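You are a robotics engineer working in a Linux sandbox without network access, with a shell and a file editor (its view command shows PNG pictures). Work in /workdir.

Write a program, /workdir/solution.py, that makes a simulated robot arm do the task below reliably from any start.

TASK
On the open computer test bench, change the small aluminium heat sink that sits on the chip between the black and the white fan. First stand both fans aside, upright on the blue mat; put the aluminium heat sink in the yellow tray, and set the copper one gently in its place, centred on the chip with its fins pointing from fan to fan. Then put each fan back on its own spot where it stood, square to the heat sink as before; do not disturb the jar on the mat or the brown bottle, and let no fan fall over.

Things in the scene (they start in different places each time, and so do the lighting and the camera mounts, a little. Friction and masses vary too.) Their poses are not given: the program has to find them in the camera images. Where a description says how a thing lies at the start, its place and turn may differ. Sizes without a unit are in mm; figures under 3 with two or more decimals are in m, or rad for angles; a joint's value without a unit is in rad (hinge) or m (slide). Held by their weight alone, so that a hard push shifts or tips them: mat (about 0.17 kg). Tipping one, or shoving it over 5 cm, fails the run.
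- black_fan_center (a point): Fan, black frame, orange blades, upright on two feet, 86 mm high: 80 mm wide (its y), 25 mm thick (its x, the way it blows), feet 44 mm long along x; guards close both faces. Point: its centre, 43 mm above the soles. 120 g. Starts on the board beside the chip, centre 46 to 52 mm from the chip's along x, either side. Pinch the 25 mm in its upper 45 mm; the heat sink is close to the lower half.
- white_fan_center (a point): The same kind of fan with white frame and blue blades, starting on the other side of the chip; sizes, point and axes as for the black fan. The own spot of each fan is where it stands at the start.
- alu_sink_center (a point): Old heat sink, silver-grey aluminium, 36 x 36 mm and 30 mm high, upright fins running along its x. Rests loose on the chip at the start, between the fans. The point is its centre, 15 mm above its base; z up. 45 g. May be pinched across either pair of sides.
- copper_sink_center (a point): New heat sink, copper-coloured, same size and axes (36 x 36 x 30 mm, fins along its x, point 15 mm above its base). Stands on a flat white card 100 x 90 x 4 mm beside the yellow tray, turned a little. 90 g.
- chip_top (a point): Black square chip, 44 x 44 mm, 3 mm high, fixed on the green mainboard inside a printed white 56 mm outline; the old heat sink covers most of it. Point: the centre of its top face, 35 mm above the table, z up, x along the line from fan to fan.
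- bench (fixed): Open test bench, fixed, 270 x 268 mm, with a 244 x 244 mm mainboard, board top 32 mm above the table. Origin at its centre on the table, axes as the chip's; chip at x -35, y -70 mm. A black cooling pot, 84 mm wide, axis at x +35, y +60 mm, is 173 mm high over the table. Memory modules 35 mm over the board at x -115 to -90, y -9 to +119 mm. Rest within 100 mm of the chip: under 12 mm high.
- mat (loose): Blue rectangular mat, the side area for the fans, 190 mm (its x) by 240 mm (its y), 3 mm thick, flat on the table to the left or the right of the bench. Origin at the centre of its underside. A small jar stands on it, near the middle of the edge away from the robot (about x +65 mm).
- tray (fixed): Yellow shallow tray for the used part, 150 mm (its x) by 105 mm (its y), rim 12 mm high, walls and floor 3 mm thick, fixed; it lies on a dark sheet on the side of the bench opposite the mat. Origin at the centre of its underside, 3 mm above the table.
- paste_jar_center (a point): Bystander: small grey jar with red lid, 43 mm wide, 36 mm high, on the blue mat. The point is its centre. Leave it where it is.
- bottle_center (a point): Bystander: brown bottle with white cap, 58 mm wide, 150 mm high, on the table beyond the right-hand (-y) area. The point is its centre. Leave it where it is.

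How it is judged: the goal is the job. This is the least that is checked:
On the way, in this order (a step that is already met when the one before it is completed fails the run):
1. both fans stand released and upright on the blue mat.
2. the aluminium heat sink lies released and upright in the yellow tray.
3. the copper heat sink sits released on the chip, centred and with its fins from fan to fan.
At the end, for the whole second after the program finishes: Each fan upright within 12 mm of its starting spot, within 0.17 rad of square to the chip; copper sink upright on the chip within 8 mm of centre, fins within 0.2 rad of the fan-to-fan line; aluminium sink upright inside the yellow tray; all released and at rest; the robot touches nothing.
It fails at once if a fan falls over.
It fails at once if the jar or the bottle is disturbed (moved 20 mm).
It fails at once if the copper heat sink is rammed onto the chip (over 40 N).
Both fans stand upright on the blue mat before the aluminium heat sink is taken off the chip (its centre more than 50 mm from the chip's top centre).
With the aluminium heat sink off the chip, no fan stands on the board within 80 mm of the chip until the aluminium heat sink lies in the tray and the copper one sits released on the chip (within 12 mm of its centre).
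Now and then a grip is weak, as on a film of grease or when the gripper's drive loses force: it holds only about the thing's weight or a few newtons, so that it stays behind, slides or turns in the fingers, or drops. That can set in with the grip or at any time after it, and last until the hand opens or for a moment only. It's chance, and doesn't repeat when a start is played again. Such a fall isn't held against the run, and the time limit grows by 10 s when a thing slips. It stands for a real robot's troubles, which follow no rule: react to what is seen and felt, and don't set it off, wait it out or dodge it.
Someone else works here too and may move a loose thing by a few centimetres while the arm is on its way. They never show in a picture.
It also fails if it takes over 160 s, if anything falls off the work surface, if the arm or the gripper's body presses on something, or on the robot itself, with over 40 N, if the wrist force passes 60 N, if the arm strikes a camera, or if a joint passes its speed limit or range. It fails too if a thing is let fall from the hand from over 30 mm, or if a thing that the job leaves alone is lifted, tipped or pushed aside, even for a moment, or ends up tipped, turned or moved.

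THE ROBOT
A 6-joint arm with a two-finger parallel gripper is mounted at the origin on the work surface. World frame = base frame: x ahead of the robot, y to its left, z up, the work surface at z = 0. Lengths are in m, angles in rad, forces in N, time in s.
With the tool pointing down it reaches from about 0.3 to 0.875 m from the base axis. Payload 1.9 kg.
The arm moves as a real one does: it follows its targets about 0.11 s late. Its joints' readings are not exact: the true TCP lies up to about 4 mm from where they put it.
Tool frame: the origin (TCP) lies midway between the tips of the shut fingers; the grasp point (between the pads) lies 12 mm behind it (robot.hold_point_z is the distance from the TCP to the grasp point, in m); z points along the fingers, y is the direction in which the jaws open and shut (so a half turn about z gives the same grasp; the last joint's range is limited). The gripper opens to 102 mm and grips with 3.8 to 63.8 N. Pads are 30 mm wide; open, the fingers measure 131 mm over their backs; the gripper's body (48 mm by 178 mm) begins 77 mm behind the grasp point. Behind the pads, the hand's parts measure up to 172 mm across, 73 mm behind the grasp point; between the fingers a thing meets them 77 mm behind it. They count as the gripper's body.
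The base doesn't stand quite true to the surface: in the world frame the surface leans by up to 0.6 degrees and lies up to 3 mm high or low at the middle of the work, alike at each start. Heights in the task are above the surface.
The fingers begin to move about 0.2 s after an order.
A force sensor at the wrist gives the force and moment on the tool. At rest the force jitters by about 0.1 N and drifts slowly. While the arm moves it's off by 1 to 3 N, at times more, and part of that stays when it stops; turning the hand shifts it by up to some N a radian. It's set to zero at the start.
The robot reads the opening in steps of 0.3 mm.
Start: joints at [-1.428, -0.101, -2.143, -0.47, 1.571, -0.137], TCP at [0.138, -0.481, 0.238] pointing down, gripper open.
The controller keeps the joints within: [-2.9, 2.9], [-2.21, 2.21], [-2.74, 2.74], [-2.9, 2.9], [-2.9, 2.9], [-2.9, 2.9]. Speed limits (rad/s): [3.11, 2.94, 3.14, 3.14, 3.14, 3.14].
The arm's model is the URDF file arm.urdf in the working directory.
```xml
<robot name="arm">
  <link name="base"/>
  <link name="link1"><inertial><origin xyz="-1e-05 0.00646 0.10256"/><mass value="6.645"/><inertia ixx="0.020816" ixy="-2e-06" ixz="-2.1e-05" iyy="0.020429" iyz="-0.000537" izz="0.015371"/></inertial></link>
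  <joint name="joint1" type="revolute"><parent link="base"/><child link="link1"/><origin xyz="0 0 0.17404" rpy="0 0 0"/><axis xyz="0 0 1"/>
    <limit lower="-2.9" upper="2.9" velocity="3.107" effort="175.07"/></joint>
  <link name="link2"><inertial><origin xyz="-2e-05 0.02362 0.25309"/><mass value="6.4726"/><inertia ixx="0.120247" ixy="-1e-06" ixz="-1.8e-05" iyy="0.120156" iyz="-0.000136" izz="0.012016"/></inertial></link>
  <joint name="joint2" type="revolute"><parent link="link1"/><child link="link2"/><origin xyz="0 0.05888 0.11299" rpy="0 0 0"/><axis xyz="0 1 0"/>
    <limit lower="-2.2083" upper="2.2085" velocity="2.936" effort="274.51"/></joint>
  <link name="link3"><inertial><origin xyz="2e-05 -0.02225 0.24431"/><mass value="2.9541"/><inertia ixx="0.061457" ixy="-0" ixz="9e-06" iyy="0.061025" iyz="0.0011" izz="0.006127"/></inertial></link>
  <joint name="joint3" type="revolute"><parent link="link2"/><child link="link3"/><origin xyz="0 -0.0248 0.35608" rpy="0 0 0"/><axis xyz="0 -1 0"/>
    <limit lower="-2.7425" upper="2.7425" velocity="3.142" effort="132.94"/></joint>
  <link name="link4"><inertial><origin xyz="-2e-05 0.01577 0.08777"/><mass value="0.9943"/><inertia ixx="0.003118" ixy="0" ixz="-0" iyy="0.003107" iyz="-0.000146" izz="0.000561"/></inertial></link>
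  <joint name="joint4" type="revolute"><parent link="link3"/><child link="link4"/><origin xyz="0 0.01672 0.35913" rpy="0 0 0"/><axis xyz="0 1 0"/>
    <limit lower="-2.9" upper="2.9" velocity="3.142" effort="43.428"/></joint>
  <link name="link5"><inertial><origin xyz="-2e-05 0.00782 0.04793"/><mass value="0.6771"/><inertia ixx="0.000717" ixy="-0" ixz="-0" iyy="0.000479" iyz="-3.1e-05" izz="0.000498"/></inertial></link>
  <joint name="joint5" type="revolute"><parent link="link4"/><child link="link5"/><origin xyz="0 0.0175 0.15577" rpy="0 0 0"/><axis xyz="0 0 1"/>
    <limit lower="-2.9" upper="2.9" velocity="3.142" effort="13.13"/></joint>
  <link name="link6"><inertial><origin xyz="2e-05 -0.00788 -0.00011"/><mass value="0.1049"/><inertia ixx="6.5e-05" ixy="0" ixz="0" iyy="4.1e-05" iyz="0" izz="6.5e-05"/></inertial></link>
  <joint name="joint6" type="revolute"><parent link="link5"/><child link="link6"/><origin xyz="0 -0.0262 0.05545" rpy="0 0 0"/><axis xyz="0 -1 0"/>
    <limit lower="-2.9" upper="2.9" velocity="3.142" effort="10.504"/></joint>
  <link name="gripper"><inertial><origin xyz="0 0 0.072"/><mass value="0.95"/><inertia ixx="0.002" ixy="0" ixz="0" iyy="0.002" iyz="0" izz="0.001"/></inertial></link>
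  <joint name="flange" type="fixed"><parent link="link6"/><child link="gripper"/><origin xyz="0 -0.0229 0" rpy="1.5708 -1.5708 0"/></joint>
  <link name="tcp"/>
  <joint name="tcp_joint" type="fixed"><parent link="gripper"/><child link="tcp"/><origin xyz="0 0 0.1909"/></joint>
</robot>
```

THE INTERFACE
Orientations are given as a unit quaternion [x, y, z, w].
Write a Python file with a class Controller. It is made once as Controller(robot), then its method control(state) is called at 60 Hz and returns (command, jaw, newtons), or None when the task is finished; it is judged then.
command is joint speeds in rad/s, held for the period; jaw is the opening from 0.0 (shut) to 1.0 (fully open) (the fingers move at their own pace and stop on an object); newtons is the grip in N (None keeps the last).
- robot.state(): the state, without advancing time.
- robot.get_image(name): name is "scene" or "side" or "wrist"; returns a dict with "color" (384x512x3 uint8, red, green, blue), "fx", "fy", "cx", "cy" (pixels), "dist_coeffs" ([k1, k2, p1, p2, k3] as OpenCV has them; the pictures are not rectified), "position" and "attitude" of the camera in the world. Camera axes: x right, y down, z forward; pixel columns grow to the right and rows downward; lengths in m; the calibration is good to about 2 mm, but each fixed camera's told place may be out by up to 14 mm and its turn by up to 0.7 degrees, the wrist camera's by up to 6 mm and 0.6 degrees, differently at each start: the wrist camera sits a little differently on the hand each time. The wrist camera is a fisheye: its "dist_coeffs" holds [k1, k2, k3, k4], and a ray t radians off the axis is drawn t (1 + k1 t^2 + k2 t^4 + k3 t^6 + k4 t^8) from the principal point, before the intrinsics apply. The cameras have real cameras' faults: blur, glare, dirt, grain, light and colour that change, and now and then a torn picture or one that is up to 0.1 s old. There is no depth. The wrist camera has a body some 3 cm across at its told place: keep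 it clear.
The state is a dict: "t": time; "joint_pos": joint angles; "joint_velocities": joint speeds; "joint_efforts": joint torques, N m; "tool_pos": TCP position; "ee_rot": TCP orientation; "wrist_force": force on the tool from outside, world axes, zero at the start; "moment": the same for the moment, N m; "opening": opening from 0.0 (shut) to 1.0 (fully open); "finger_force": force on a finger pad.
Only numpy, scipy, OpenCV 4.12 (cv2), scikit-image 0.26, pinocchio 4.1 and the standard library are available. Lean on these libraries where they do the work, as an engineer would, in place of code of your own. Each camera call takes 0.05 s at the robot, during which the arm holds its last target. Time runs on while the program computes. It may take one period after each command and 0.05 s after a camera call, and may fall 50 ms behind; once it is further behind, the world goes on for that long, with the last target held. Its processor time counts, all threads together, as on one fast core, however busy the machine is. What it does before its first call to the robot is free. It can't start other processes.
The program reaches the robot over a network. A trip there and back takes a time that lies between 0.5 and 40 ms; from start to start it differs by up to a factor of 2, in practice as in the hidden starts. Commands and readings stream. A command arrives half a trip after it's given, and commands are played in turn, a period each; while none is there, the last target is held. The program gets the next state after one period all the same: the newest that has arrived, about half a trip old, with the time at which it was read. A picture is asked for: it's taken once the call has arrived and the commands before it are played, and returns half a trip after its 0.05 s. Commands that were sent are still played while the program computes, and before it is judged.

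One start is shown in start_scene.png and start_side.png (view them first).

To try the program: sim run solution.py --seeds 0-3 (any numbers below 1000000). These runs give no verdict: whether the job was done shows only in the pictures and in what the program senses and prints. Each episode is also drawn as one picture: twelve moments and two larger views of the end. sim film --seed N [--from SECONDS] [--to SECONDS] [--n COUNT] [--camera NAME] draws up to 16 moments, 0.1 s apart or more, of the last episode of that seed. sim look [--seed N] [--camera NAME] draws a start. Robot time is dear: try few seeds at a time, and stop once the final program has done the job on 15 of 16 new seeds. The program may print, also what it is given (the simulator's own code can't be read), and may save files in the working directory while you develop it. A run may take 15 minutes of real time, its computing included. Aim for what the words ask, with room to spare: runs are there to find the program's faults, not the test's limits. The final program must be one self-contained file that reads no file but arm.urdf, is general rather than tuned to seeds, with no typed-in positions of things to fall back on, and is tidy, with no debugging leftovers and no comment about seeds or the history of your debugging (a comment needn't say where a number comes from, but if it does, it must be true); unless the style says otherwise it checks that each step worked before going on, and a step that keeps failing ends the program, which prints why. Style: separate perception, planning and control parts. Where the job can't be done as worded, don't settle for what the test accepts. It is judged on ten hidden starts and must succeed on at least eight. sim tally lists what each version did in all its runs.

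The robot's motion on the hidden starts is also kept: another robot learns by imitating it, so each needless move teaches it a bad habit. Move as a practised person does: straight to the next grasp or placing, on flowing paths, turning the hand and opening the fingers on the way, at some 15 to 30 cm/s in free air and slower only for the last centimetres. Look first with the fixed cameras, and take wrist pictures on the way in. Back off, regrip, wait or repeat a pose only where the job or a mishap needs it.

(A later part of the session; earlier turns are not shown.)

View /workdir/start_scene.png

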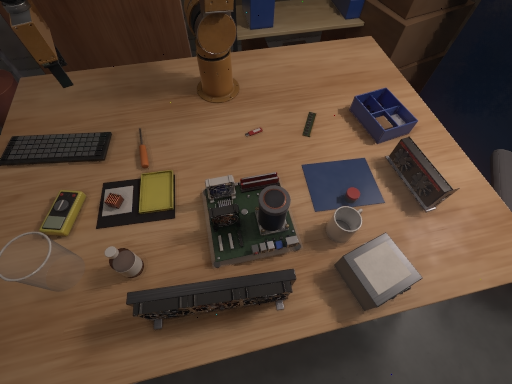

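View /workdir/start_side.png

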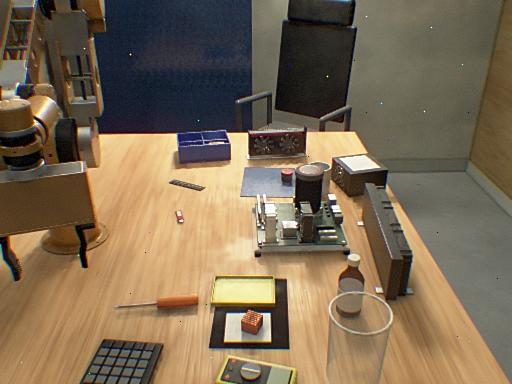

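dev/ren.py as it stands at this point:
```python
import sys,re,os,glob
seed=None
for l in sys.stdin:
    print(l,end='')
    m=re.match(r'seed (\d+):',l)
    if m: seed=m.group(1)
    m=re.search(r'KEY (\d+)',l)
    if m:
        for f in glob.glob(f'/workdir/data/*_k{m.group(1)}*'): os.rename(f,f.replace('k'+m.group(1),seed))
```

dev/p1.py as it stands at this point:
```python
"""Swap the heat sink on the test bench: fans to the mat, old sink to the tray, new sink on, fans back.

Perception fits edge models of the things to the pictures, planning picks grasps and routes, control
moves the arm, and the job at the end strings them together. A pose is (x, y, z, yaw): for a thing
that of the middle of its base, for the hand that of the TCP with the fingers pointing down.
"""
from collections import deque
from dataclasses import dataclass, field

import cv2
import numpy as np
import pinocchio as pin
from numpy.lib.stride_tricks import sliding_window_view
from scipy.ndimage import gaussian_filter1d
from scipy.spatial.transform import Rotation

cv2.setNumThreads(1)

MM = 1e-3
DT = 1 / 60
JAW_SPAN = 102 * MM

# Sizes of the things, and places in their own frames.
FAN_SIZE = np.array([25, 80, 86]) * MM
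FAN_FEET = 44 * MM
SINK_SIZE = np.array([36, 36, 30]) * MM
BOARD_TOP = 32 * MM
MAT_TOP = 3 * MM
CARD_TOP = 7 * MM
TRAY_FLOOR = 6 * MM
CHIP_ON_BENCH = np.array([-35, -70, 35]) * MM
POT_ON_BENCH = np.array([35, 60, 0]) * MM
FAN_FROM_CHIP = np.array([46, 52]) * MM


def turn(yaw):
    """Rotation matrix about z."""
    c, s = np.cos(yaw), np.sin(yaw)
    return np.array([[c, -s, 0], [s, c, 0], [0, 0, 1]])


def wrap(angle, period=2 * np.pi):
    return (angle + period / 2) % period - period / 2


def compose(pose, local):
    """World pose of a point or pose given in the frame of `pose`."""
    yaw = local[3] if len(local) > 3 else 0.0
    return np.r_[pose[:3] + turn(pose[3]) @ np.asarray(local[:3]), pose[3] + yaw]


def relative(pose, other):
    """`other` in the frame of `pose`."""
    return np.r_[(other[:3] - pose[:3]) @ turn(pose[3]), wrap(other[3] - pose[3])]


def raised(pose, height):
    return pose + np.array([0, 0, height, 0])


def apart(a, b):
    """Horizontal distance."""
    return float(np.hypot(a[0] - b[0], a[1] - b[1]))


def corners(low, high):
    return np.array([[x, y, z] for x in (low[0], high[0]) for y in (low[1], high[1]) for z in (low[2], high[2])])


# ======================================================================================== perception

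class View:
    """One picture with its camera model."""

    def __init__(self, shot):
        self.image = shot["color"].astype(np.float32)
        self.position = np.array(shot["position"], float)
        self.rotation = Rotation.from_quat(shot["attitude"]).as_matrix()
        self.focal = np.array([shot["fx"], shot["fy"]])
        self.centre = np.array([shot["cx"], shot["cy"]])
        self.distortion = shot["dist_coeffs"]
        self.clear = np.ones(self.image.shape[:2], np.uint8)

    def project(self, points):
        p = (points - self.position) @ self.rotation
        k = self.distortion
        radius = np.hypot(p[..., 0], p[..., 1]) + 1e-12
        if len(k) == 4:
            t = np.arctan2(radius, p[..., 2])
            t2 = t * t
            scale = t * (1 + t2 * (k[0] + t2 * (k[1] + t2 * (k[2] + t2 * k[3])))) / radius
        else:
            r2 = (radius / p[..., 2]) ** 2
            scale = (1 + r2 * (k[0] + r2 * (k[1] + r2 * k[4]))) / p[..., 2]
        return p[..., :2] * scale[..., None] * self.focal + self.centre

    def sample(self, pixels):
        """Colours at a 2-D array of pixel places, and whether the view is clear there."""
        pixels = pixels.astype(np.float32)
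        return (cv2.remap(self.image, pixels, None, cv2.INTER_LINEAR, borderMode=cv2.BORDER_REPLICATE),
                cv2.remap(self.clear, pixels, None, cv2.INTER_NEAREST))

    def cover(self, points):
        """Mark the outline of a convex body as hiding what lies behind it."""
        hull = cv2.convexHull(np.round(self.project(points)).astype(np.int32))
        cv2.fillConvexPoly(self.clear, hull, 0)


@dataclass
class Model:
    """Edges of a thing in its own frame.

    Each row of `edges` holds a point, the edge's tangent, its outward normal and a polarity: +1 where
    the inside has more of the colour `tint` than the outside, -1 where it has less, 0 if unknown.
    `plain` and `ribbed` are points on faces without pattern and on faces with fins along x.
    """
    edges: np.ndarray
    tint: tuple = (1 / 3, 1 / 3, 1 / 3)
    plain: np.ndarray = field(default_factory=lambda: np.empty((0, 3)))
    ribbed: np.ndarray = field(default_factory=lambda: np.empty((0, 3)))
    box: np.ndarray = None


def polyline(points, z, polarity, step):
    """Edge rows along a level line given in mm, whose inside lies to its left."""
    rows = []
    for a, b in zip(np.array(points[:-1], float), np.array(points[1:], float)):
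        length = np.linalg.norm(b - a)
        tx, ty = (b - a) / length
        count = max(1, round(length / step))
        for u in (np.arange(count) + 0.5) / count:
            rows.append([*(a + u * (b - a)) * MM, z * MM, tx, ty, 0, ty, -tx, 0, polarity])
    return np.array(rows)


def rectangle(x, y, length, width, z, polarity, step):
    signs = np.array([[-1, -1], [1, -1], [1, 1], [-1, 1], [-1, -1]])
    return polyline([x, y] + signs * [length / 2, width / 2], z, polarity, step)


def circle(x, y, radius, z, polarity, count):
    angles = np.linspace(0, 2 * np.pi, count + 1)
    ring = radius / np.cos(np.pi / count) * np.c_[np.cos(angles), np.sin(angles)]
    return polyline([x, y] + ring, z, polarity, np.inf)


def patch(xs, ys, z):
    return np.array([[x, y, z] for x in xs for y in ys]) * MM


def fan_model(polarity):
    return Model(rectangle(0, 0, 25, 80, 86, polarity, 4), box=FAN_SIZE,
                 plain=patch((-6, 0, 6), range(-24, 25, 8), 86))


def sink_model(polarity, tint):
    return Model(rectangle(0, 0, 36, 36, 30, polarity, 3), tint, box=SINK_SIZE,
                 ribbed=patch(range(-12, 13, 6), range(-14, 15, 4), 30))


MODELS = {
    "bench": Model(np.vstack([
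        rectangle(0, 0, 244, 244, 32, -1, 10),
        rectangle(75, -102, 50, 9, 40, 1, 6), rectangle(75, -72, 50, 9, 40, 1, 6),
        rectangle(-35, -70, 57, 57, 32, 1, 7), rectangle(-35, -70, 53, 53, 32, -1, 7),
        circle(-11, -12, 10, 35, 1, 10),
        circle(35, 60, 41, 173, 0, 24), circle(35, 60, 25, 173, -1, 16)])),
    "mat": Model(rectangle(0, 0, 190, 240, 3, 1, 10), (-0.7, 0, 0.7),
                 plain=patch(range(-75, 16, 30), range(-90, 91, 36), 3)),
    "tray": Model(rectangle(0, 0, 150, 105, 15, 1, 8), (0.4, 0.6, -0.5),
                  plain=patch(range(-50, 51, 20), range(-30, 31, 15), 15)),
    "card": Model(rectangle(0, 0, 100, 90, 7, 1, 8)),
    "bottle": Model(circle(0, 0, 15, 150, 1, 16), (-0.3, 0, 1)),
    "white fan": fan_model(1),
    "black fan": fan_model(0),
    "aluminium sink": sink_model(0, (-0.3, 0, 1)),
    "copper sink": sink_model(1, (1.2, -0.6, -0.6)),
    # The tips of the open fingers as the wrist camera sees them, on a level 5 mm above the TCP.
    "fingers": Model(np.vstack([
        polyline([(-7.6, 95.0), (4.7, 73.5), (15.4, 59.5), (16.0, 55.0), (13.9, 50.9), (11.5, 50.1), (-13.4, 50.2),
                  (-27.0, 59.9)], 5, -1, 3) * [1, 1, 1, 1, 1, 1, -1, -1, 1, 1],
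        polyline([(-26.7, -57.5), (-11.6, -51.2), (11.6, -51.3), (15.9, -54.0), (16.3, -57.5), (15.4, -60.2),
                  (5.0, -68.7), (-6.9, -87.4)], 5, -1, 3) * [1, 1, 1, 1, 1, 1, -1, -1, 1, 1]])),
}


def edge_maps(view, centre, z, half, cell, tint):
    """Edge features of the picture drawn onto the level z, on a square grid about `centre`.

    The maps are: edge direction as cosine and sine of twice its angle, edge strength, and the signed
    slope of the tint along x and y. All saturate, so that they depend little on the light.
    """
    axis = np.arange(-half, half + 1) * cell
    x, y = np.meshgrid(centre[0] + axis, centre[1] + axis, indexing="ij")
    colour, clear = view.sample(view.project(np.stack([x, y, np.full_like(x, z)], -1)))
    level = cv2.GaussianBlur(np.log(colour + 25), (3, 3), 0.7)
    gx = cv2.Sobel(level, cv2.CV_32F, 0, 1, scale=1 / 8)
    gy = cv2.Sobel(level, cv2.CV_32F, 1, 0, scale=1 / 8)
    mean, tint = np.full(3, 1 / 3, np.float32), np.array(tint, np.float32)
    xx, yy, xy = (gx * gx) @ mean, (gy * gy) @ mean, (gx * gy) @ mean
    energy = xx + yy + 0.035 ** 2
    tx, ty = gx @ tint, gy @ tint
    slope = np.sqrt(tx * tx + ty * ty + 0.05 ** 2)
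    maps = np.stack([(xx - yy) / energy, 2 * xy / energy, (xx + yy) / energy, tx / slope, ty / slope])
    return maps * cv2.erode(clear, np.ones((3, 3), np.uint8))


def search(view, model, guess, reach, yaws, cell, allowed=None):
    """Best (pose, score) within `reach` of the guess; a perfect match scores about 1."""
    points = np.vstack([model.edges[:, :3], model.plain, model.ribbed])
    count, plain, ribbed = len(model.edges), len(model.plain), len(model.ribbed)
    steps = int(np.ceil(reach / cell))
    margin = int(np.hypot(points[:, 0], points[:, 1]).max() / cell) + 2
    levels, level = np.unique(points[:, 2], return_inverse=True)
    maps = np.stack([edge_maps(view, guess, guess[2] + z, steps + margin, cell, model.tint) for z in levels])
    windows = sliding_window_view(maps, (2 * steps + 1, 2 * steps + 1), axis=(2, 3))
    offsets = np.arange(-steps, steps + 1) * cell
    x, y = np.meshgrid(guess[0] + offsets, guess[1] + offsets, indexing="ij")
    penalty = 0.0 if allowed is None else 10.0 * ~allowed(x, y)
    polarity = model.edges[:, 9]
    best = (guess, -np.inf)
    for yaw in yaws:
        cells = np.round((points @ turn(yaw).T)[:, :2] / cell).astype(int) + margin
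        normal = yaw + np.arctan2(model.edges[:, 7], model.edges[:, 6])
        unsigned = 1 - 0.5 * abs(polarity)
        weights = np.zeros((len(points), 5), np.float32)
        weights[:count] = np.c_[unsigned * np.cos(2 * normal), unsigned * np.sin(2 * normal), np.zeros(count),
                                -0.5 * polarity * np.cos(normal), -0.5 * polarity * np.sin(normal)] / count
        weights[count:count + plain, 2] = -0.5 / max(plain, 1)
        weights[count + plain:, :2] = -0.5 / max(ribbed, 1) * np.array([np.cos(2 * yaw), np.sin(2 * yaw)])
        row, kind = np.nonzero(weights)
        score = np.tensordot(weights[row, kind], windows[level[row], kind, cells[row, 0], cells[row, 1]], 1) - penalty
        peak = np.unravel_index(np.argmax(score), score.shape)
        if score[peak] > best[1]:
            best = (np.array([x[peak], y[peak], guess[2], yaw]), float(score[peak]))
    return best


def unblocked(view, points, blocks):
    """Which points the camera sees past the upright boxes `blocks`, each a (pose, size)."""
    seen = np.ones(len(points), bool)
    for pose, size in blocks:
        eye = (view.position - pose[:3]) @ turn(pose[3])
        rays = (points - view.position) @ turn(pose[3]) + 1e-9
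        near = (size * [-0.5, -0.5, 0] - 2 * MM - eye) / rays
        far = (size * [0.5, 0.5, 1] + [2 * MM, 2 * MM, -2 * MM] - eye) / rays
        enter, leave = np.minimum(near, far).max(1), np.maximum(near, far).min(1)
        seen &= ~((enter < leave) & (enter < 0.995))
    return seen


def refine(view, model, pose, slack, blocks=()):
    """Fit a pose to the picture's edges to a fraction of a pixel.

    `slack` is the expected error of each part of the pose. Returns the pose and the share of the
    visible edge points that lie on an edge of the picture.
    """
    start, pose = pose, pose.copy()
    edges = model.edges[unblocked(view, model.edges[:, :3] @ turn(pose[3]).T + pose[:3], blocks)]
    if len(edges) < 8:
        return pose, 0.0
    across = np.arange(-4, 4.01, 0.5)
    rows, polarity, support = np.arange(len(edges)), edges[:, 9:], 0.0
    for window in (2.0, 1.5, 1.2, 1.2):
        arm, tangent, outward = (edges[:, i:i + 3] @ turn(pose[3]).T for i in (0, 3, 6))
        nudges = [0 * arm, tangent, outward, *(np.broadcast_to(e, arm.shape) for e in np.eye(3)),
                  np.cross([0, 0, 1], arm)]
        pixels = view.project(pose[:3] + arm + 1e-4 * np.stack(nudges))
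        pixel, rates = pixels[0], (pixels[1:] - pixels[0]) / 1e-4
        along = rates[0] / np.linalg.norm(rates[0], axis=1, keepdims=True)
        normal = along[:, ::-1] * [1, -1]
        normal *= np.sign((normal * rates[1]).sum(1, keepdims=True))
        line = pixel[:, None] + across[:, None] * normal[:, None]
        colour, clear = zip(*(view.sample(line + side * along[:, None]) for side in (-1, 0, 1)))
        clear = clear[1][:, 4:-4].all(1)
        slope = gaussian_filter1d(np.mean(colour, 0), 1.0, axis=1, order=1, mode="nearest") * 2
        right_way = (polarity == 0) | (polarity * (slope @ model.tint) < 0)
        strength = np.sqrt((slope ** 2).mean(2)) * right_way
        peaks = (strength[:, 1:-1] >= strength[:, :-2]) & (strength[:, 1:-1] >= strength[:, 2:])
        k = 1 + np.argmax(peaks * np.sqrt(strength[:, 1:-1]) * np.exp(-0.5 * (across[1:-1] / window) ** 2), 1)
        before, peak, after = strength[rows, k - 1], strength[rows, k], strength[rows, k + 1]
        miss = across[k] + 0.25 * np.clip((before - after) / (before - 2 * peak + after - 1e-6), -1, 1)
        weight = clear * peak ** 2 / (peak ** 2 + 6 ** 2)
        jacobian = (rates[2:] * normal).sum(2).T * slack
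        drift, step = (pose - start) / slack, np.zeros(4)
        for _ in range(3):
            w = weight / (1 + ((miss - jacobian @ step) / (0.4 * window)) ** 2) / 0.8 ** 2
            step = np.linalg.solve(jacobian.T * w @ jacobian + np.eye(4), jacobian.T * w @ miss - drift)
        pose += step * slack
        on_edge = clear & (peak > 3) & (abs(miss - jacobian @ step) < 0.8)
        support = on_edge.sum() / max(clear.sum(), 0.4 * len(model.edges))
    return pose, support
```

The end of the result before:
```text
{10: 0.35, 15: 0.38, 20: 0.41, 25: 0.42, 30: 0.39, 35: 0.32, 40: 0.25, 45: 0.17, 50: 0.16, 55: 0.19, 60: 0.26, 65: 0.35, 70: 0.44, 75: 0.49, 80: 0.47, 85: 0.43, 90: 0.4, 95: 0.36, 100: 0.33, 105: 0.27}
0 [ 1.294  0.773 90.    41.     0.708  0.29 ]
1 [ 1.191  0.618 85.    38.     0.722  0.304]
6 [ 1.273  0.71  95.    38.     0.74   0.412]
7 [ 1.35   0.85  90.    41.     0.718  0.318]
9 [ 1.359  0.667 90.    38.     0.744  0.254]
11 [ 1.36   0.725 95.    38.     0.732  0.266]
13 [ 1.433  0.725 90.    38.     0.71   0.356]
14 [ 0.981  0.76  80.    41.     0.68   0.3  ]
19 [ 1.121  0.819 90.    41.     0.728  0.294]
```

```bash
cd /workdir; python - <<'E'
s=open('dev/p1.py').read()
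s=s.replace('''    "bottle": Model(circle(0, 0, 15, 150, 1, 16), (-0.3, 0, 1)),
''','''    "bottle": Model(np.vstack([circle(0, 0, 15, 150, 1, 16), circle(0, 0, 29, 77, 0, 16),
                               circle(0, 0, 29, 22, 0, 16)]), (-0.3, 0, 1)),
    "mug": Model(np.vstack([circle(0, 0, 40, 92, 0, 24), circle(0, 0, 35, 92, -1, 24)])),
''')
open('dev/p1.py','w').write(s)
E
cat > dev/p2.py <<'E'


class Failure(Exception):
    """The job cannot go on."""


class Mishap(Exception):
    """A step went wrong and can be tried again."""


FANS = ("white fan", "black fan")
SINKS = ("aluminium sink", "copper sink")


class Perception:
    """Keeps the poses of the things up to date from the cameras."""

    def __init__(self, robot):
        self.robot = robot
        self.poses = {}
        self.mount = None            # place and turn of the wrist camera in the tool frame, as told
        self.mount_error = np.zeros(3)
        self.anchored = False        # whether the wrist camera has seen the bench yet

    def chip(self):
        return compose(self.poses["bench"], CHIP_ON_BENCH)

    def fixed_view(self, camera):
        return View(self.robot.get_image(camera))

    def survey(self, camera):
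        """Find everything in one picture of a fixed camera. Returns what is missing, or None."""
        view = self.fixed_view(camera)
        yaws = np.arange(-4, 5) * 0.07

        def find(name, guess, reach, yaws, cell=4 * MM, allowed=None):
            pose, score = search(view, MODELS[name], np.array(guess, float), reach, yaws, cell, allowed)
            return refine(view, MODELS[name], pose, np.array([0.01, 0.01, 1e-4, 0.1]))[0], score

        bench, score = find("bench", [0.6, 0, 0, 0], 0.22, yaws)
        if score < 0.28:
            return "bench"
        sides = {side: [bench[0] - 0.07, bench[1] + 0.32 * side, 0, 0] for side in (-1, 1)}
        mats = {side: find("mat", guess, 0.2, yaws) for side, guess in sides.items()}
        side = max(mats, key=lambda s: mats[s][1])
        tray = find("tray", sides[-side], 0.22, yaws)
        card = find("card", tray[0], 0.16, [tray[0][3]], allowed=lambda x, y: abs(y - tray[0][1]) > 0.09)
        copper = find("copper sink", raised(card[0], CARD_TOP), 0.045, np.arange(-4, 5) * 0.2, 2 * MM)
        bottle = find("bottle", [bench[0] + 0.1, bench[1] - 0.35, 0, 0], 0.22, [0], 3 * MM)
        found = {"mat": mats[side], "tray": tray, "copper sink": copper, "bottle": bottle}
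        for name, (pose, score) in found.items():
            if score < 0.35:
                return name
            self.poses[name] = pose
        mug, score = find("mug", [bench[0] + 0.1, bench[1] + 0.3, 0, 0], 0.2, [0], 3 * MM)
        if score > 0.5:
            self.poses["mug"] = mug

        self.poses["bench"] = bench
        self.poses["aluminium sink"] = self.chip()
        spots = [compose(self.chip(), [s * FAN_FROM_CHIP.mean(), 0, BOARD_TOP - CHIP_ON_BENCH[2]]) for s in (-1, 1)]
        tops = MODELS["white fan"].plain
        spots.sort(key=lambda s: -np.median(view.sample(view.project(tops @ turn(s[3]).T + s[:3])[None])[0]))
        self.poses.update(zip(FANS, spots))
        return None

    def calibrate(self, hand):
        """Correct the wrist camera's told place by where it sees the open fingers. True on success."""
        view = View(self.robot.get_image("wrist"))
        tool = turn(hand[3])
        self.mount = ((view.position - hand[:3]) @ tool, tool.T @ view.rotation)
        pose, score = search(view, MODELS["fingers"], hand, 10 * MM, [hand[3]], MM)
        pose, support = refine(view, MODELS["fingers"], pose, np.array([3 * MM, 3 * MM, 3 * MM, 0.005]))
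        self.mount_error = relative(hand, pose)[:3]
        return score > 0.5 and support > 0.6

    def wrist_view(self, opening):
        """A wrist picture with the hand masked out, and the hand's pose when it was taken."""
        view = View(self.robot.get_image("wrist"))
        tool = view.rotation @ self.mount[1].T
        tcp = view.position - tool @ self.mount[0]
        view.position -= tool @ self.mount_error
        for side in (-1, 1):
            finger = np.vstack([corners((-17, -1, -2), (17, 11, 0)), corners((-17, -1, 30), (17, 22, 40)),
                                corners((-10, 8, 70), (17, 30, 80))]) * MM
            view.cover(((finger + [0, opening / 2, 0]) * [1, side, 1]) @ tool.T + tcp)
        rim = np.array([[21, y, 88] for y in range(-90, 91, 15)]) * MM
        rim = view.project(rim @ tool.T + tcp)
        rim = rim[np.argsort(rim[:, 0])]
        rows, columns = view.clear.shape
        body = np.vstack([[0, rows], rim, [columns, rows]])
        cv2.fillPoly(view.clear, [np.round(body).astype(np.int32)], 0)
        return view, np.r_[tcp, np.arctan2(tool[1, 0], tool[0, 0])]

    def blocks(self, *without):
        """Boxes that can hide edges from the camera."""
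        boxes = [(self.poses[n], MODELS[n].box) for n in FANS + SINKS if n not in without]
        return boxes + [(compose(self.poses["bench"], POT_ON_BENCH), np.array([76, 76, 173]) * MM)]

    def update_bench(self, view, *without):
        """Refit the bench. The first fit also shows how far the fixed camera is out, for all things."""
        old = self.poses["bench"]
        pose, score = search(view, MODELS["bench"], old, 0.012 if self.anchored else 0.04, [old[3]], 3 * MM)
        blocks = self.blocks(*without)
        if not self.anchored:
            blocks = [(p + pose - old, size) for p, size in blocks]
        pose, support = refine(view, MODELS["bench"], pose, np.array([5 * MM, 5 * MM, 4 * MM, 0.03]), blocks)
        if score < 0.2 or support < 0.5:
            return False
        if not self.anchored:
            for name, thing in self.poses.items():
                on_bench = apart(thing, old) < 0.15
                shifted = thing + (pose - old) * [1, 1, 0, 0]
                self.poses[name] = compose(pose, relative(old, thing)) if on_bench else shifted
        self.poses["bench"], self.anchored = pose, True
        return True

    def update_area(self, view, name, *without):
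        """Refit the mat or the tray."""
        old = self.poses[name]
        pose, score = search(view, MODELS[name], old, 0.06, old[3] + np.arange(-3, 4) * 0.07, 4 * MM)
        pose, support = refine(view, MODELS[name], pose, np.array([5 * MM, 5 * MM, 2 * MM, 0.05]),
                               self.blocks(*without))
        if score < 0.25 or support < 0.55:
            return False
        self.poses[name] = pose
        return True

    def update_thing(self, view, name, reach):
        """Look for an upright fan or heat sink within `reach` of where it is thought to be."""
        old = self.poses[name]
        spread = 8 if name in SINKS else 5 if reach > 0.02 else 2
        yaws = old[3] + np.arange(-spread, spread + 1) * (np.pi / 16 if name in SINKS else 0.1)
        other = self.poses[FANS[1 - FANS.index(name)]] if name in FANS else None
        allowed = None if other is None else lambda x, y: np.hypot(x - other[0], y - other[1]) > 0.035
        pose, score = search(view, MODELS[name], old, reach, yaws, 1.5 * MM, allowed)
        pose, support = refine(view, MODELS[name], pose, np.array([3 * MM, 3 * MM, 1.5 * MM, 0.1]),
                               self.blocks(name))
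        if score < 0.3 or support < 0.45:
            return False
        self.poses[name] = pose
        return True


# ========================================================================================== planning

FREE_SPEED = 0.27
APPROACH_SPEED = 0.13
CLOSE_SPEED = 0.07
TOUCH_SPEED = 0.018
TURN_SPEED = 1.3


def grasp_height(name):
    """Height of the fingertips over the base of the thing."""
    return 48 * MM if name in FANS else 9 * MM


def grasp_width(name):
    return MODELS[name].box[0]


def grasp_opening(name):
    return grasp_width(name) + 28 * MM


class Planner:
    """Chooses the hand's turn for grasps and placings, and routes that clear the things on the table."""

    def __init__(self, poses):
        self.poses = poses

    def obstacles(self, name):
        """Everything but `name`, as (pose, half length, half width, corner radius, height of the top)."""
        poses, bench = self.poses, self.poses["bench"]
        found = [(compose(bench, POT_ON_BENCH), 0, 0, 0.043, 0.173),
                 (compose(bench, [-0.1025, 0.055, 0]), 0.013, 0.064, 0, 0.067),
                 (compose(bench, [0.115, 0.055, 0]), 0.015, 0.07, 0, 0.07),
                 (compose(poses["mat"], [0.065, 0, 0]), 0, 0.04, 0.023, 0.039),
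                 (poses["bottle"], 0, 0, 0.03, 0.15)]
        if "mug" in poses:
            found.append((poses["mug"], 0, 0, 0.042, 0.095))
        for other in FANS + SINKS:
            if other != name:
                size = MODELS[other].box
                found.append((poses[other], size[0] / 2, size[1] / 2, 0, poses[other][2] + size[2]))
        return found

    @staticmethod
    def hand_points(name, load=None):
        """Points on the underside of the hand, and of the thing it holds at pose `load`, from the TCP."""
        reach = grasp_opening(name) / 2 + 15 * MM
        points = [[x, y, 0] for x in (-0.015, 0.015) for y in (-reach, 0, reach)]
        points += [[x, y, 0.084] for x in (-0.024, 0.024) for y in np.linspace(-0.089, 0.089, 9)]
        points += [[x, y, 0.15] for x in (0.055, 0.095) for y in (-0.035, 0.005)]
        if load is not None:
            length, width = (FAN_FEET, FAN_SIZE[1]) if name in FANS else SINK_SIZE[:2]
            points += [compose(load, [x * length, y * width, 0])[:3] for x in (-0.5, 0.5) for y in (-0.5, 0, 0.5)]
        return np.array(points)

    def gaps(self, name, hands, points):
        """For each obstacle: sideways gap to each hand point at each pose, and its top over that point."""
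        c, s = np.cos(hands[:, 3:]), np.sin(hands[:, 3:])
        x = hands[:, :1] + c * points[:, 0] - s * points[:, 1]
        y = hands[:, 1:2] + s * points[:, 0] + c * points[:, 1]
        for pose, length, width, radius, top in self.obstacles(name):
            local = np.stack([x - pose[0], y - pose[1]], -1) @ turn(pose[3])[:2, :2]
            yield np.linalg.norm(np.maximum(abs(local) - [length, width], 0), axis=-1) - radius, top - points[:, 2]

    def cost(self, name, hand, yaw_before):
        """Turning to be done, plus a toll for coming near an obstacle or the last joint's limit."""
        gap = min(np.where(top + 0.012 > hand[2], side, 1.0).min()
                  for side, top in self.gaps(name, hand[None], self.hand_points(name)))
        last_joint = np.arctan2(hand[1], hand[0]) - np.arcsin(0.042 / np.hypot(hand[0], hand[1])) - hand[3]
        return abs(hand[3] - yaw_before) + 200 * max(0, 0.018 - gap) + 50 * max(0, abs(last_joint) - 2.72)

    @staticmethod
    def grasp(name, thing, offset):
        """Hand pose for a grasp that is turned by `offset` from the thing."""
        return thing + np.array([0, 0, grasp_height(name), offset])

    def best_grasp(self, name, thing, yaw_before, target=None, symmetry=np.pi):
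        """(cost, turn from the thing to the hand) of the best grasp, counting the placing at `target`."""
        options = []
        for quarter in range(-6, 7):
            if quarter % 2 or name in SINKS:
                offset = quarter * np.pi / 2
                hand = self.grasp(name, thing, offset)
                if abs(hand[3] - yaw_before) <= np.pi + 0.1:
                    cost = self.cost(name, hand, yaw_before)
                    if target is not None:
                        cost += self.best_placing(name, target, offset, hand[3], symmetry)[0]
                    options.append((cost, offset))
        return min(options)

    def best_placing(self, name, target, offset, yaw_before, symmetry):
        """(cost, extra turn of the thing) of the best among the placings that look alike."""
        nearest = round((yaw_before - target[3] - offset) / symmetry)
        return min((self.cost(name, self.grasp(name, target, offset + k * symmetry), yaw_before), k * symmetry)
                   for k in (nearest - 1, nearest, nearest + 1))

    def route(self, name, start, end, rise, drop, load=None):
        """Waypoints (pose, speed): up by `rise` or more, over in an arch, and down by `drop` or more."""
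        length = apart(start, end)
        if length < 0.012 and abs(end[3] - start[3]) < 0.3 and start[2] > end[2] - 0.005:
            return [(end, APPROACH_SPEED)]
        u = (1 - np.cos(np.linspace(0, np.pi, 41))) / 2
        path = start + u[:, None] * (end - start)
        z = (start[2] + rise) * (1 - u) + (end[2] + drop) * u + min(0.035, 0.12 * length) * 2 * np.sqrt(u - u * u)
        for side, top in self.gaps(name, path, self.hand_points(name, load)):
            z = np.maximum(z, np.where(side < 0.022, top + 0.028, 0).max(1))
        hull = []
        for i in range(len(u)):
            while len(hull) > 1 and ((z[hull[-1]] - z[hull[-2]]) * (u[i] - u[hull[-2]])
                                     <= (z[i] - z[hull[-2]]) * (u[hull[-1]] - u[hull[-2]])):
                hull.pop()
            hull.append(i)
        path[:, 2] = np.interp(u, u[hull], z[hull])
        speeds = np.interp(path[:, 2] - end[2] + (1 - u) * length, [0.03, 0.10], [APPROACH_SPEED, FREE_SPEED])
        speeds[0] = 0.17
        return list(zip(path, speeds)) + [(raised(end, min(0.03, path[-1, 2] - end[2])), 0.2), (end, APPROACH_SPEED)]


# =========================================================================================== control

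class Arm:
    """Runs a lead point along the waypoints and follows a moving average of it, which rounds corners."""

    SMOOTHING = np.hanning(30)[1:-1] / np.hanning(30).sum()
    SHIFT_RATE = np.array([0.12, 0.12, 0.08, 1.0])
    MAX_RATE = np.array([0.4, 0.4, 0.4, 2.5])

    def __init__(self):
        self.model = pin.buildModelFromUrdf("arm.urdf")
        self.data = self.model.createData()
        self.tcp = self.model.getFrameId("tcp")
        self.state = self.joints = self.pose = None
        self.jaw, self.grip = JAW_SPAN, 20.0
        self.forces = deque(maxlen=30)

    def sense(self, state):
        self.state = state
        self.forces.append(state["wrist_force"])
        if self.joints is None:
            self.joints = np.array(state["joint_pos"])
            tool = Rotation.from_quat(state["ee_rot"]).as_matrix()
            self.pose = np.r_[state["tool_pos"], np.arctan2(tool[1, 0], tool[0, 0])]
            self.hold(self.pose)

    @property
    def opening(self):
        return self.state["opening"] * JAW_SPAN

    def push(self):
        """Upward force on the hand, over what it read a moment ago."""
        z = np.array(self.forces)[:, 2]
        return z[-2:].mean() - np.median(z[:20])

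    def hold(self, pose):
        """Drop all motion at once and stay at `pose`."""
        self.waypoints = deque()
        self.lead = pose.copy()
        self.shift_due = np.zeros(4)
        self.trail = deque([pose.copy()] * len(self.SMOOTHING), maxlen=len(self.SMOOTHING))

    def brake(self):
        """Give up the route and come to rest smoothly."""
        self.waypoints.clear()
        self.shift_due = np.zeros(4)

    def follow(self, waypoints):
        self.waypoints.extend((pose - self.shift_due, speed) for pose, speed in waypoints)

    @property
    def goal(self):
        return (self.waypoints[-1][0] if self.waypoints else self.lead) + self.shift_due

    def steer(self, goal):
        """Ease the rest of the route over so that it ends at `goal`."""
        self.shift_due = self.shift_due + goal - self.goal

    def way_left(self):
        points = np.array([self.lead] + [pose for pose, _ in self.waypoints])[:, :3]
        return np.linalg.norm(np.diff(points, axis=0), axis=1).sum()

    def resting(self):
        return not self.waypoints and abs(self.pose - self.goal).max() < 0.2 * MM

    def advance(self):
        shift = np.clip(self.shift_due, -self.SHIFT_RATE * DT, self.SHIFT_RATE * DT)
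        if shift.any():
            self.shift_due = self.shift_due - shift
            self.lead = self.lead + shift
            self.waypoints = deque((pose + shift, speed) for pose, speed in self.waypoints)
        time = DT
        while self.waypoints and time > 0:
            pose, speed = self.waypoints[0]
            step = pose - self.lead
            needed = max(np.linalg.norm(step[:3]) / speed, abs(step[3]) / TURN_SPEED)
            if needed <= time:
                self.lead = self.waypoints.popleft()[0]
            else:
                self.lead = self.lead + step * time / needed
            time -= needed
        self.trail.append(self.lead)
        wanted = self.SMOOTHING @ np.array(self.trail)
        self.pose = self.pose + np.clip(wanted - self.pose, -self.MAX_RATE * DT, self.MAX_RATE * DT)

    def command(self):
        """Joint speeds, jaw and grip for the next period."""
        self.advance()
        rotation = turn(self.pose[3]) @ np.diag([1.0, -1.0, -1.0])
        joints = self.joints.copy()
        for _ in range(2):
            jacobian = pin.computeFrameJacobian(self.model, self.data, joints, self.tcp, pin.LOCAL_WORLD_ALIGNED)
            pin.framesForwardKinematics(self.model, self.data, joints)
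            tool = self.data.oMf[self.tcp]
            error = np.r_[self.pose[:3] - tool.translation, pin.log3(rotation @ tool.rotation.T)]
            joints += np.linalg.solve(jacobian.T @ jacobian + 1e-6 * np.eye(6), jacobian.T @ error)
        joints = np.clip(joints, self.model.lowerPositionLimit + 0.03, self.model.upperPositionLimit - 0.03)
        speeds = (joints - self.joints) / DT
        speeds /= max(1.0, (abs(speeds) / (0.7 * self.model.velocityLimit)).max())
        self.joints = self.joints + speeds * DT
        return speeds, self.jaw / JAW_SPAN, self.grip


# =============================================================================================== job

class Controller:
    """The job. Its steps are generators that yield once per control period."""

    def __init__(self, robot):
        self.arm = Arm()
        self.eyes = Perception(robot)
        self.poses = self.eyes.poses
        self.planner = Planner(self.poses)
        self.homes = {}              # each fan's own spot, in the chip's frame
        self.held = None             # name of the thing in the hand
        self.load = None             # its pose from the hand
        self.steps = self.job()

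    def control(self, state):
        self.arm.sense(state)
        try:
            next(self.steps)
        except StopIteration:
            return None
        except Failure as failure:
            print(f"Stopping: {failure}")
            return None
        return self.arm.command()

    def job(self):
        yield from self.look_round()
        fans = sorted(FANS, key=lambda name: self.poses[name][0])
        far_side = np.sign(self.poses["mat"][1] - self.poses["bench"][1])
        for name, side in zip(fans, (far_side, -far_side)):
            yield from self.transfer(name, "mat", np.array([-0.03, side * 0.055, MAT_TOP]), 0.025)
        yield from self.transfer("aluminium sink", "tray", np.array([-0.01, 0, TRAY_FLOOR]), 0.022)
        yield from self.transfer("copper sink", "bench", CHIP_ON_BENCH, 0.005)
        for name in reversed(fans):
            yield from self.transfer(name, "bench", CHIP_ON_BENCH + self.homes[name], 0.007)
        self.arm.follow([(raised(self.arm.goal, 0.08), 0.17)])
        yield from self.until(self.arm.resting)
        print("Done.")

    def look_round(self):
        for camera in ("scene", "scene", "scene", "side", "side"):
            missing = self.eyes.survey(camera)
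            if missing is None:
                break
            yield from self.wait(0.2)
        else:
            raise Failure(f"the fixed cameras do not show the {missing}")
        if not any(self.eyes.calibrate(self.arm.pose) for _ in range(4)):
            raise Failure("the wrist camera does not show the fingers")

    def until(self, condition, guard=None):
        """Let the arm move until the condition holds, minding the grip and, with `guard`, the force."""
        while not condition():
            if self.held and self.arm.opening < grasp_width(self.held) - 6 * MM:
                raise Mishap("it slipped from the fingers")
            if guard and self.arm.push() > guard:
                self.stop_at_contact()
                raise Mishap("the hand bumped into something")
            yield

    def wait(self, seconds):
        end = self.arm.state["t"] + seconds
        yield from self.until(lambda: self.arm.state["t"] >= end)

    def stop_at_contact(self):
        pose = self.arm.pose.copy()
        pose[2] = self.arm.state["tool_pos"][2]
        self.arm.hold(pose)

    def transfer(self, name, area, spot, tolerance):
        """Move a thing to `spot` in the frame of `area`, trying again after a mishap."""
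        for _ in range(5):
            try:
                yield from self.pick(name, area, spot)
                yield from self.place(name, area, spot)
                self.check_placed(name, area, spot, tolerance)
                return
            except Mishap as mishap:
                print(f"{self.arm.state['t']:.1f} s, {name}: {mishap}")
                reason = mishap
                yield from self.recover(name)
        raise Failure(f"the {name} could not be moved to the {area}: {reason}")

    def sight(self, name, reach):
        """Take a wrist picture and update the pose of a standing thing. True if it was found."""
        view, _ = self.eyes.wrist_view(self.arm.opening)
        on_bench = apart(self.poses[name], self.poses["bench"]) < 0.17
        bench_seen = on_bench and self.eyes.update_bench(view)
        if not self.eyes.update_thing(view, name, reach):
            return False
        if name in FANS and bench_seen and not self.homes.get(name, np.zeros(3))[2] < -1:
            pass
        return True

    def pick(self, name, area, spot):
        arm, planner = self.arm, self.planner
        symmetry = np.pi / 2 if area == "tray" else np.pi
        _, offset = planner.best_grasp(name, self.poses[name], arm.goal[3], compose(self.poses[area], spot), symmetry)
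        above = MODELS[name].box[2] - grasp_height(name) + 0.015

        def gate():
            return raised(planner.grasp(name, self.poses[name], offset), above)

        arm.follow(planner.route(name, arm.goal, gate(), self.exit_height, 0.04))
        yield from self.until(lambda: arm.way_left() < 0.2 and arm.pose[2] > self.exit_level or not arm.waypoints)
        arm.jaw = grasp_opening(name)
        yield from self.until(lambda: arm.way_left() < 0.045)
        if self.sight(name, 0.05):
            arm.steer(gate())
        yield from self.until(lambda: not arm.waypoints)
        for _ in range(5):
            seen = self.sight(name, 0.05)
            change = gate() - arm.goal
            if seen:
                arm.steer(gate())
                if np.hypot(*change[:2]) < 0.007 and abs(change[3]) < 0.15:
                    break
            yield from self.until(arm.resting, guard=12)
        else:
            raise Mishap("the wrist camera does not show it")
        if name in FANS and name not in self.homes:
            self.note_home(name)
        arm.follow([(raised(gate(), -above), CLOSE_SPEED)])
        yield from self.until(lambda: arm.pose[2] < arm.goal[2] + 4 * MM, guard=12)
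        arm.jaw = 0.0
        yield from self.close_on(name)
        self.load = relative(arm.goal, self.poses[name])
        self.held = name

    exit_height = 0.0
    exit_level = 0.0

    def note_home(self, name):
        x, y, _, _ = relative(self.eyes.chip(), self.poses[name])
        self.homes[name] = np.array([np.sign(x) * np.clip(abs(x), *FAN_FROM_CHIP), np.clip(y, -0.006, 0.006),
                                     BOARD_TOP - CHIP_ON_BENCH[2]])

    def close_on(self, name):
        arm = self.arm
        deadline, firm = arm.state["t"] + 2.0, 0
        while firm < 5:
            fits = abs(arm.opening - grasp_width(name)) < 4 * MM
            firm = firm + 1 if fits and arm.state["finger_force"] > 0.5 * arm.grip else 0
            if arm.state["t"] > deadline or arm.opening < grasp_width(name) - 6 * MM:
                raise Mishap("the fingers did not close firmly on it")
            yield

    def place(self, name, area, spot):
        arm, planner = self.arm, self.planner
        symmetry = np.pi / 2 if area == "tray" else np.pi
        _, extra = planner.best_placing(name, compose(self.poses[area], spot), -self.load[3], arm.goal[3], symmetry)

        def hand():
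            target = compose(self.poses[area], [*spot, extra])
            return compose(target, relative(self.load, np.zeros(4)))

        arm.follow(planner.route(name, arm.goal, raised(hand(), 0.03), 0.035, 0.025, self.load))
        yield from self.until(lambda: arm.way_left() < 0.01)
        view, held_by = self.eyes.wrist_view(arm.opening)
        self.poses[name] = compose(held_by, self.load)
        if area != "bench" and self.eyes.update_area(view, area):
            arm.steer(raised(hand(), 0.03))
        arm.follow([(raised(hand(), 0.007), CLOSE_SPEED), (raised(hand(), -0.012), TOUCH_SPEED)])
        yield from self.until(lambda: arm.resting() or arm.push() > 4 and arm.pose[2] < hand()[2] + 0.03)
        self.stop_at_contact()
        self.poses[name] = compose(arm.goal, self.load)
        self.held = None
        arm.jaw = grasp_opening(name)
        yield from self.until(lambda: arm.opening > arm.jaw - 6 * MM)
        self.exit_height = MODELS[name].box[2] - grasp_height(name) + 0.025
        self.exit_level = arm.goal[2] + self.exit_height

    def check_placed(self, name, area, spot, tolerance):
        if not any(self.sight(name, 0.015) for _ in range(3)):
            raise Mishap("it does not stand where it was put down")
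        error = relative(compose(self.poses[area], spot), self.poses[name])
        if np.hypot(*error[:2]) > tolerance or area == "bench" and abs(wrap(error[3], np.pi)) > 0.11:
            raise Mishap("it stands off its spot")

    def recover(self, name):
        arm = self.arm
        self.held = None
        arm.brake()
        yield from self.until(arm.resting)
        arm.jaw = grasp_opening(name)
        yield from self.wait(0.5)
        top = self.poses[name][2] + MODELS[name].box[2] + 0.05
        if arm.goal[2] < top:
            arm.follow([(raised(arm.goal, top - arm.goal[2]), APPROACH_SPEED)])
            yield from self.until(arm.resting)
        self.exit_height = self.exit_level = 0.0
        if not any(self.sight(name, 0.07) for _ in range(3)):
            raise Failure(f"the {name} is lost")
E
cat > dev/harness.txt <<'E'


import pickle as _pk, time as _tm
_Base = Controller
class _Rob:
    def __init__(s, r, c): s.r=r; s.c=c; s.hold_point_z=r.hold_point_z
    def state(s): return s.r.state()
    def get_image(s, n):
        im=s.r.get_image(n); c=s.c
        if c.key is None: c.key='%06d'%(int(abs(im['position']).sum()*1e7)%1000000)
        c.pics.append(dict(im,cam=n,t=c.arm.state['t'],st=c.arm.state,cmd=c.arm.pose.copy(),held=c.held,load=c.load,before={k:v.copy() for k,v in c.poses.items()},fits=[]))
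        return im
class Controller(_Base):
    def __init__(s, robot):
        s.pics=[]; s.log=[]; s.key=None
        super().__init__(_Rob(robot,s))
        global search, refine
        s0,r0=search,refine
        def search(v,m,*a,**k):
            r=s0(v,m,*a,**k); s.last=r[1]; return r
        def refine(v,m,*a,**k):
            r=r0(v,m,*a,**k); s.pics[-1]['fits'].append((next((n for n in MODELS if MODELS[n] is m),'?'),r[0].copy(),s.last,r[1])); return r
    def dump(s):
        _pk.dump((np.array(s.log),s.pics,s.eyes.mount,s.eyes.mount_error),open(f'/workdir/data/run_k{s.key}.pkl','wb'))
    def control(s, st):
        t0=_tm.process_time(); first=s.key is None
        try: c=super().control(st)
        except Exception:
            s.dump(); raise
        if first: print('KEY',s.key)
        s.log.append(np.r_[st['t'],s.arm.pose,st['tool_pos'],st['wrist_force'],st['moment'],st['opening']*.102,st['finger_force'],s.arm.jaw,_tm.process_time()-t0,s.held is not None,st['joint_pos']])
        if c is None: s.dump(); print('end at %.1f'%st['t'])
        return c
E
cat > dev/go.sh <<'E'
cd /workdir; cat solution.py dev/harness.txt > dev/logged.py; sim run dev/logged.py --seeds $1 | python dev/ren.py | grep -v -e KEY -e printed:
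E
cat dev/p1.py dev/p2.py > solution.py; bash dev/go.sh 0-1
```

```text
seed 0: ran (67.68 s, 0.14 s of it while the program computed)
  peaks (forces smoothed over 0.04 s; joint_speed as a share of its limit): {'wrist_N': 21.97, 'joint_speed': 0.32}
    33.5 s, black fan: it does not stand where it was put down
    45.2 s, white fan: it stands off its spot
    50.1 s, white fan: it stands off its spot
    55.0 s, white fan: it stands off its spot
    59.9 s, white fan: it stands off its spot
    64.8 s, white fan: it stands off its spot
    Stopping: the white fan could not be moved to the bench: it stands off its spot
    end at 66.3
seed 1: ran (32.42 s, 0.12 s of it while the program computed)
  peaks (forces smoothed over 0.04 s; joint_speed as a share of its limit): {'wrist_N': 15.16, 'joint_speed': 0.23}
    7.9 s, white fan: it does not stand where it was put down
    13.3 s, white fan: it does not stand where it was put down
    18.7 s, white fan: it does not stand where it was put down
    24.1 s, white fan: it does not stand where it was put down
    29.5 s, white fan: it does not stand where it was put down
    Stopping: the white fan could not be moved to the mat: it does not stand where it was put down
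    end at 31.1
seed 0 drawn, picture: /workdir/pics/film_29_0.png
seed 1 drawn, picture: /workdir/pics/film_29_1.png
2 run
```

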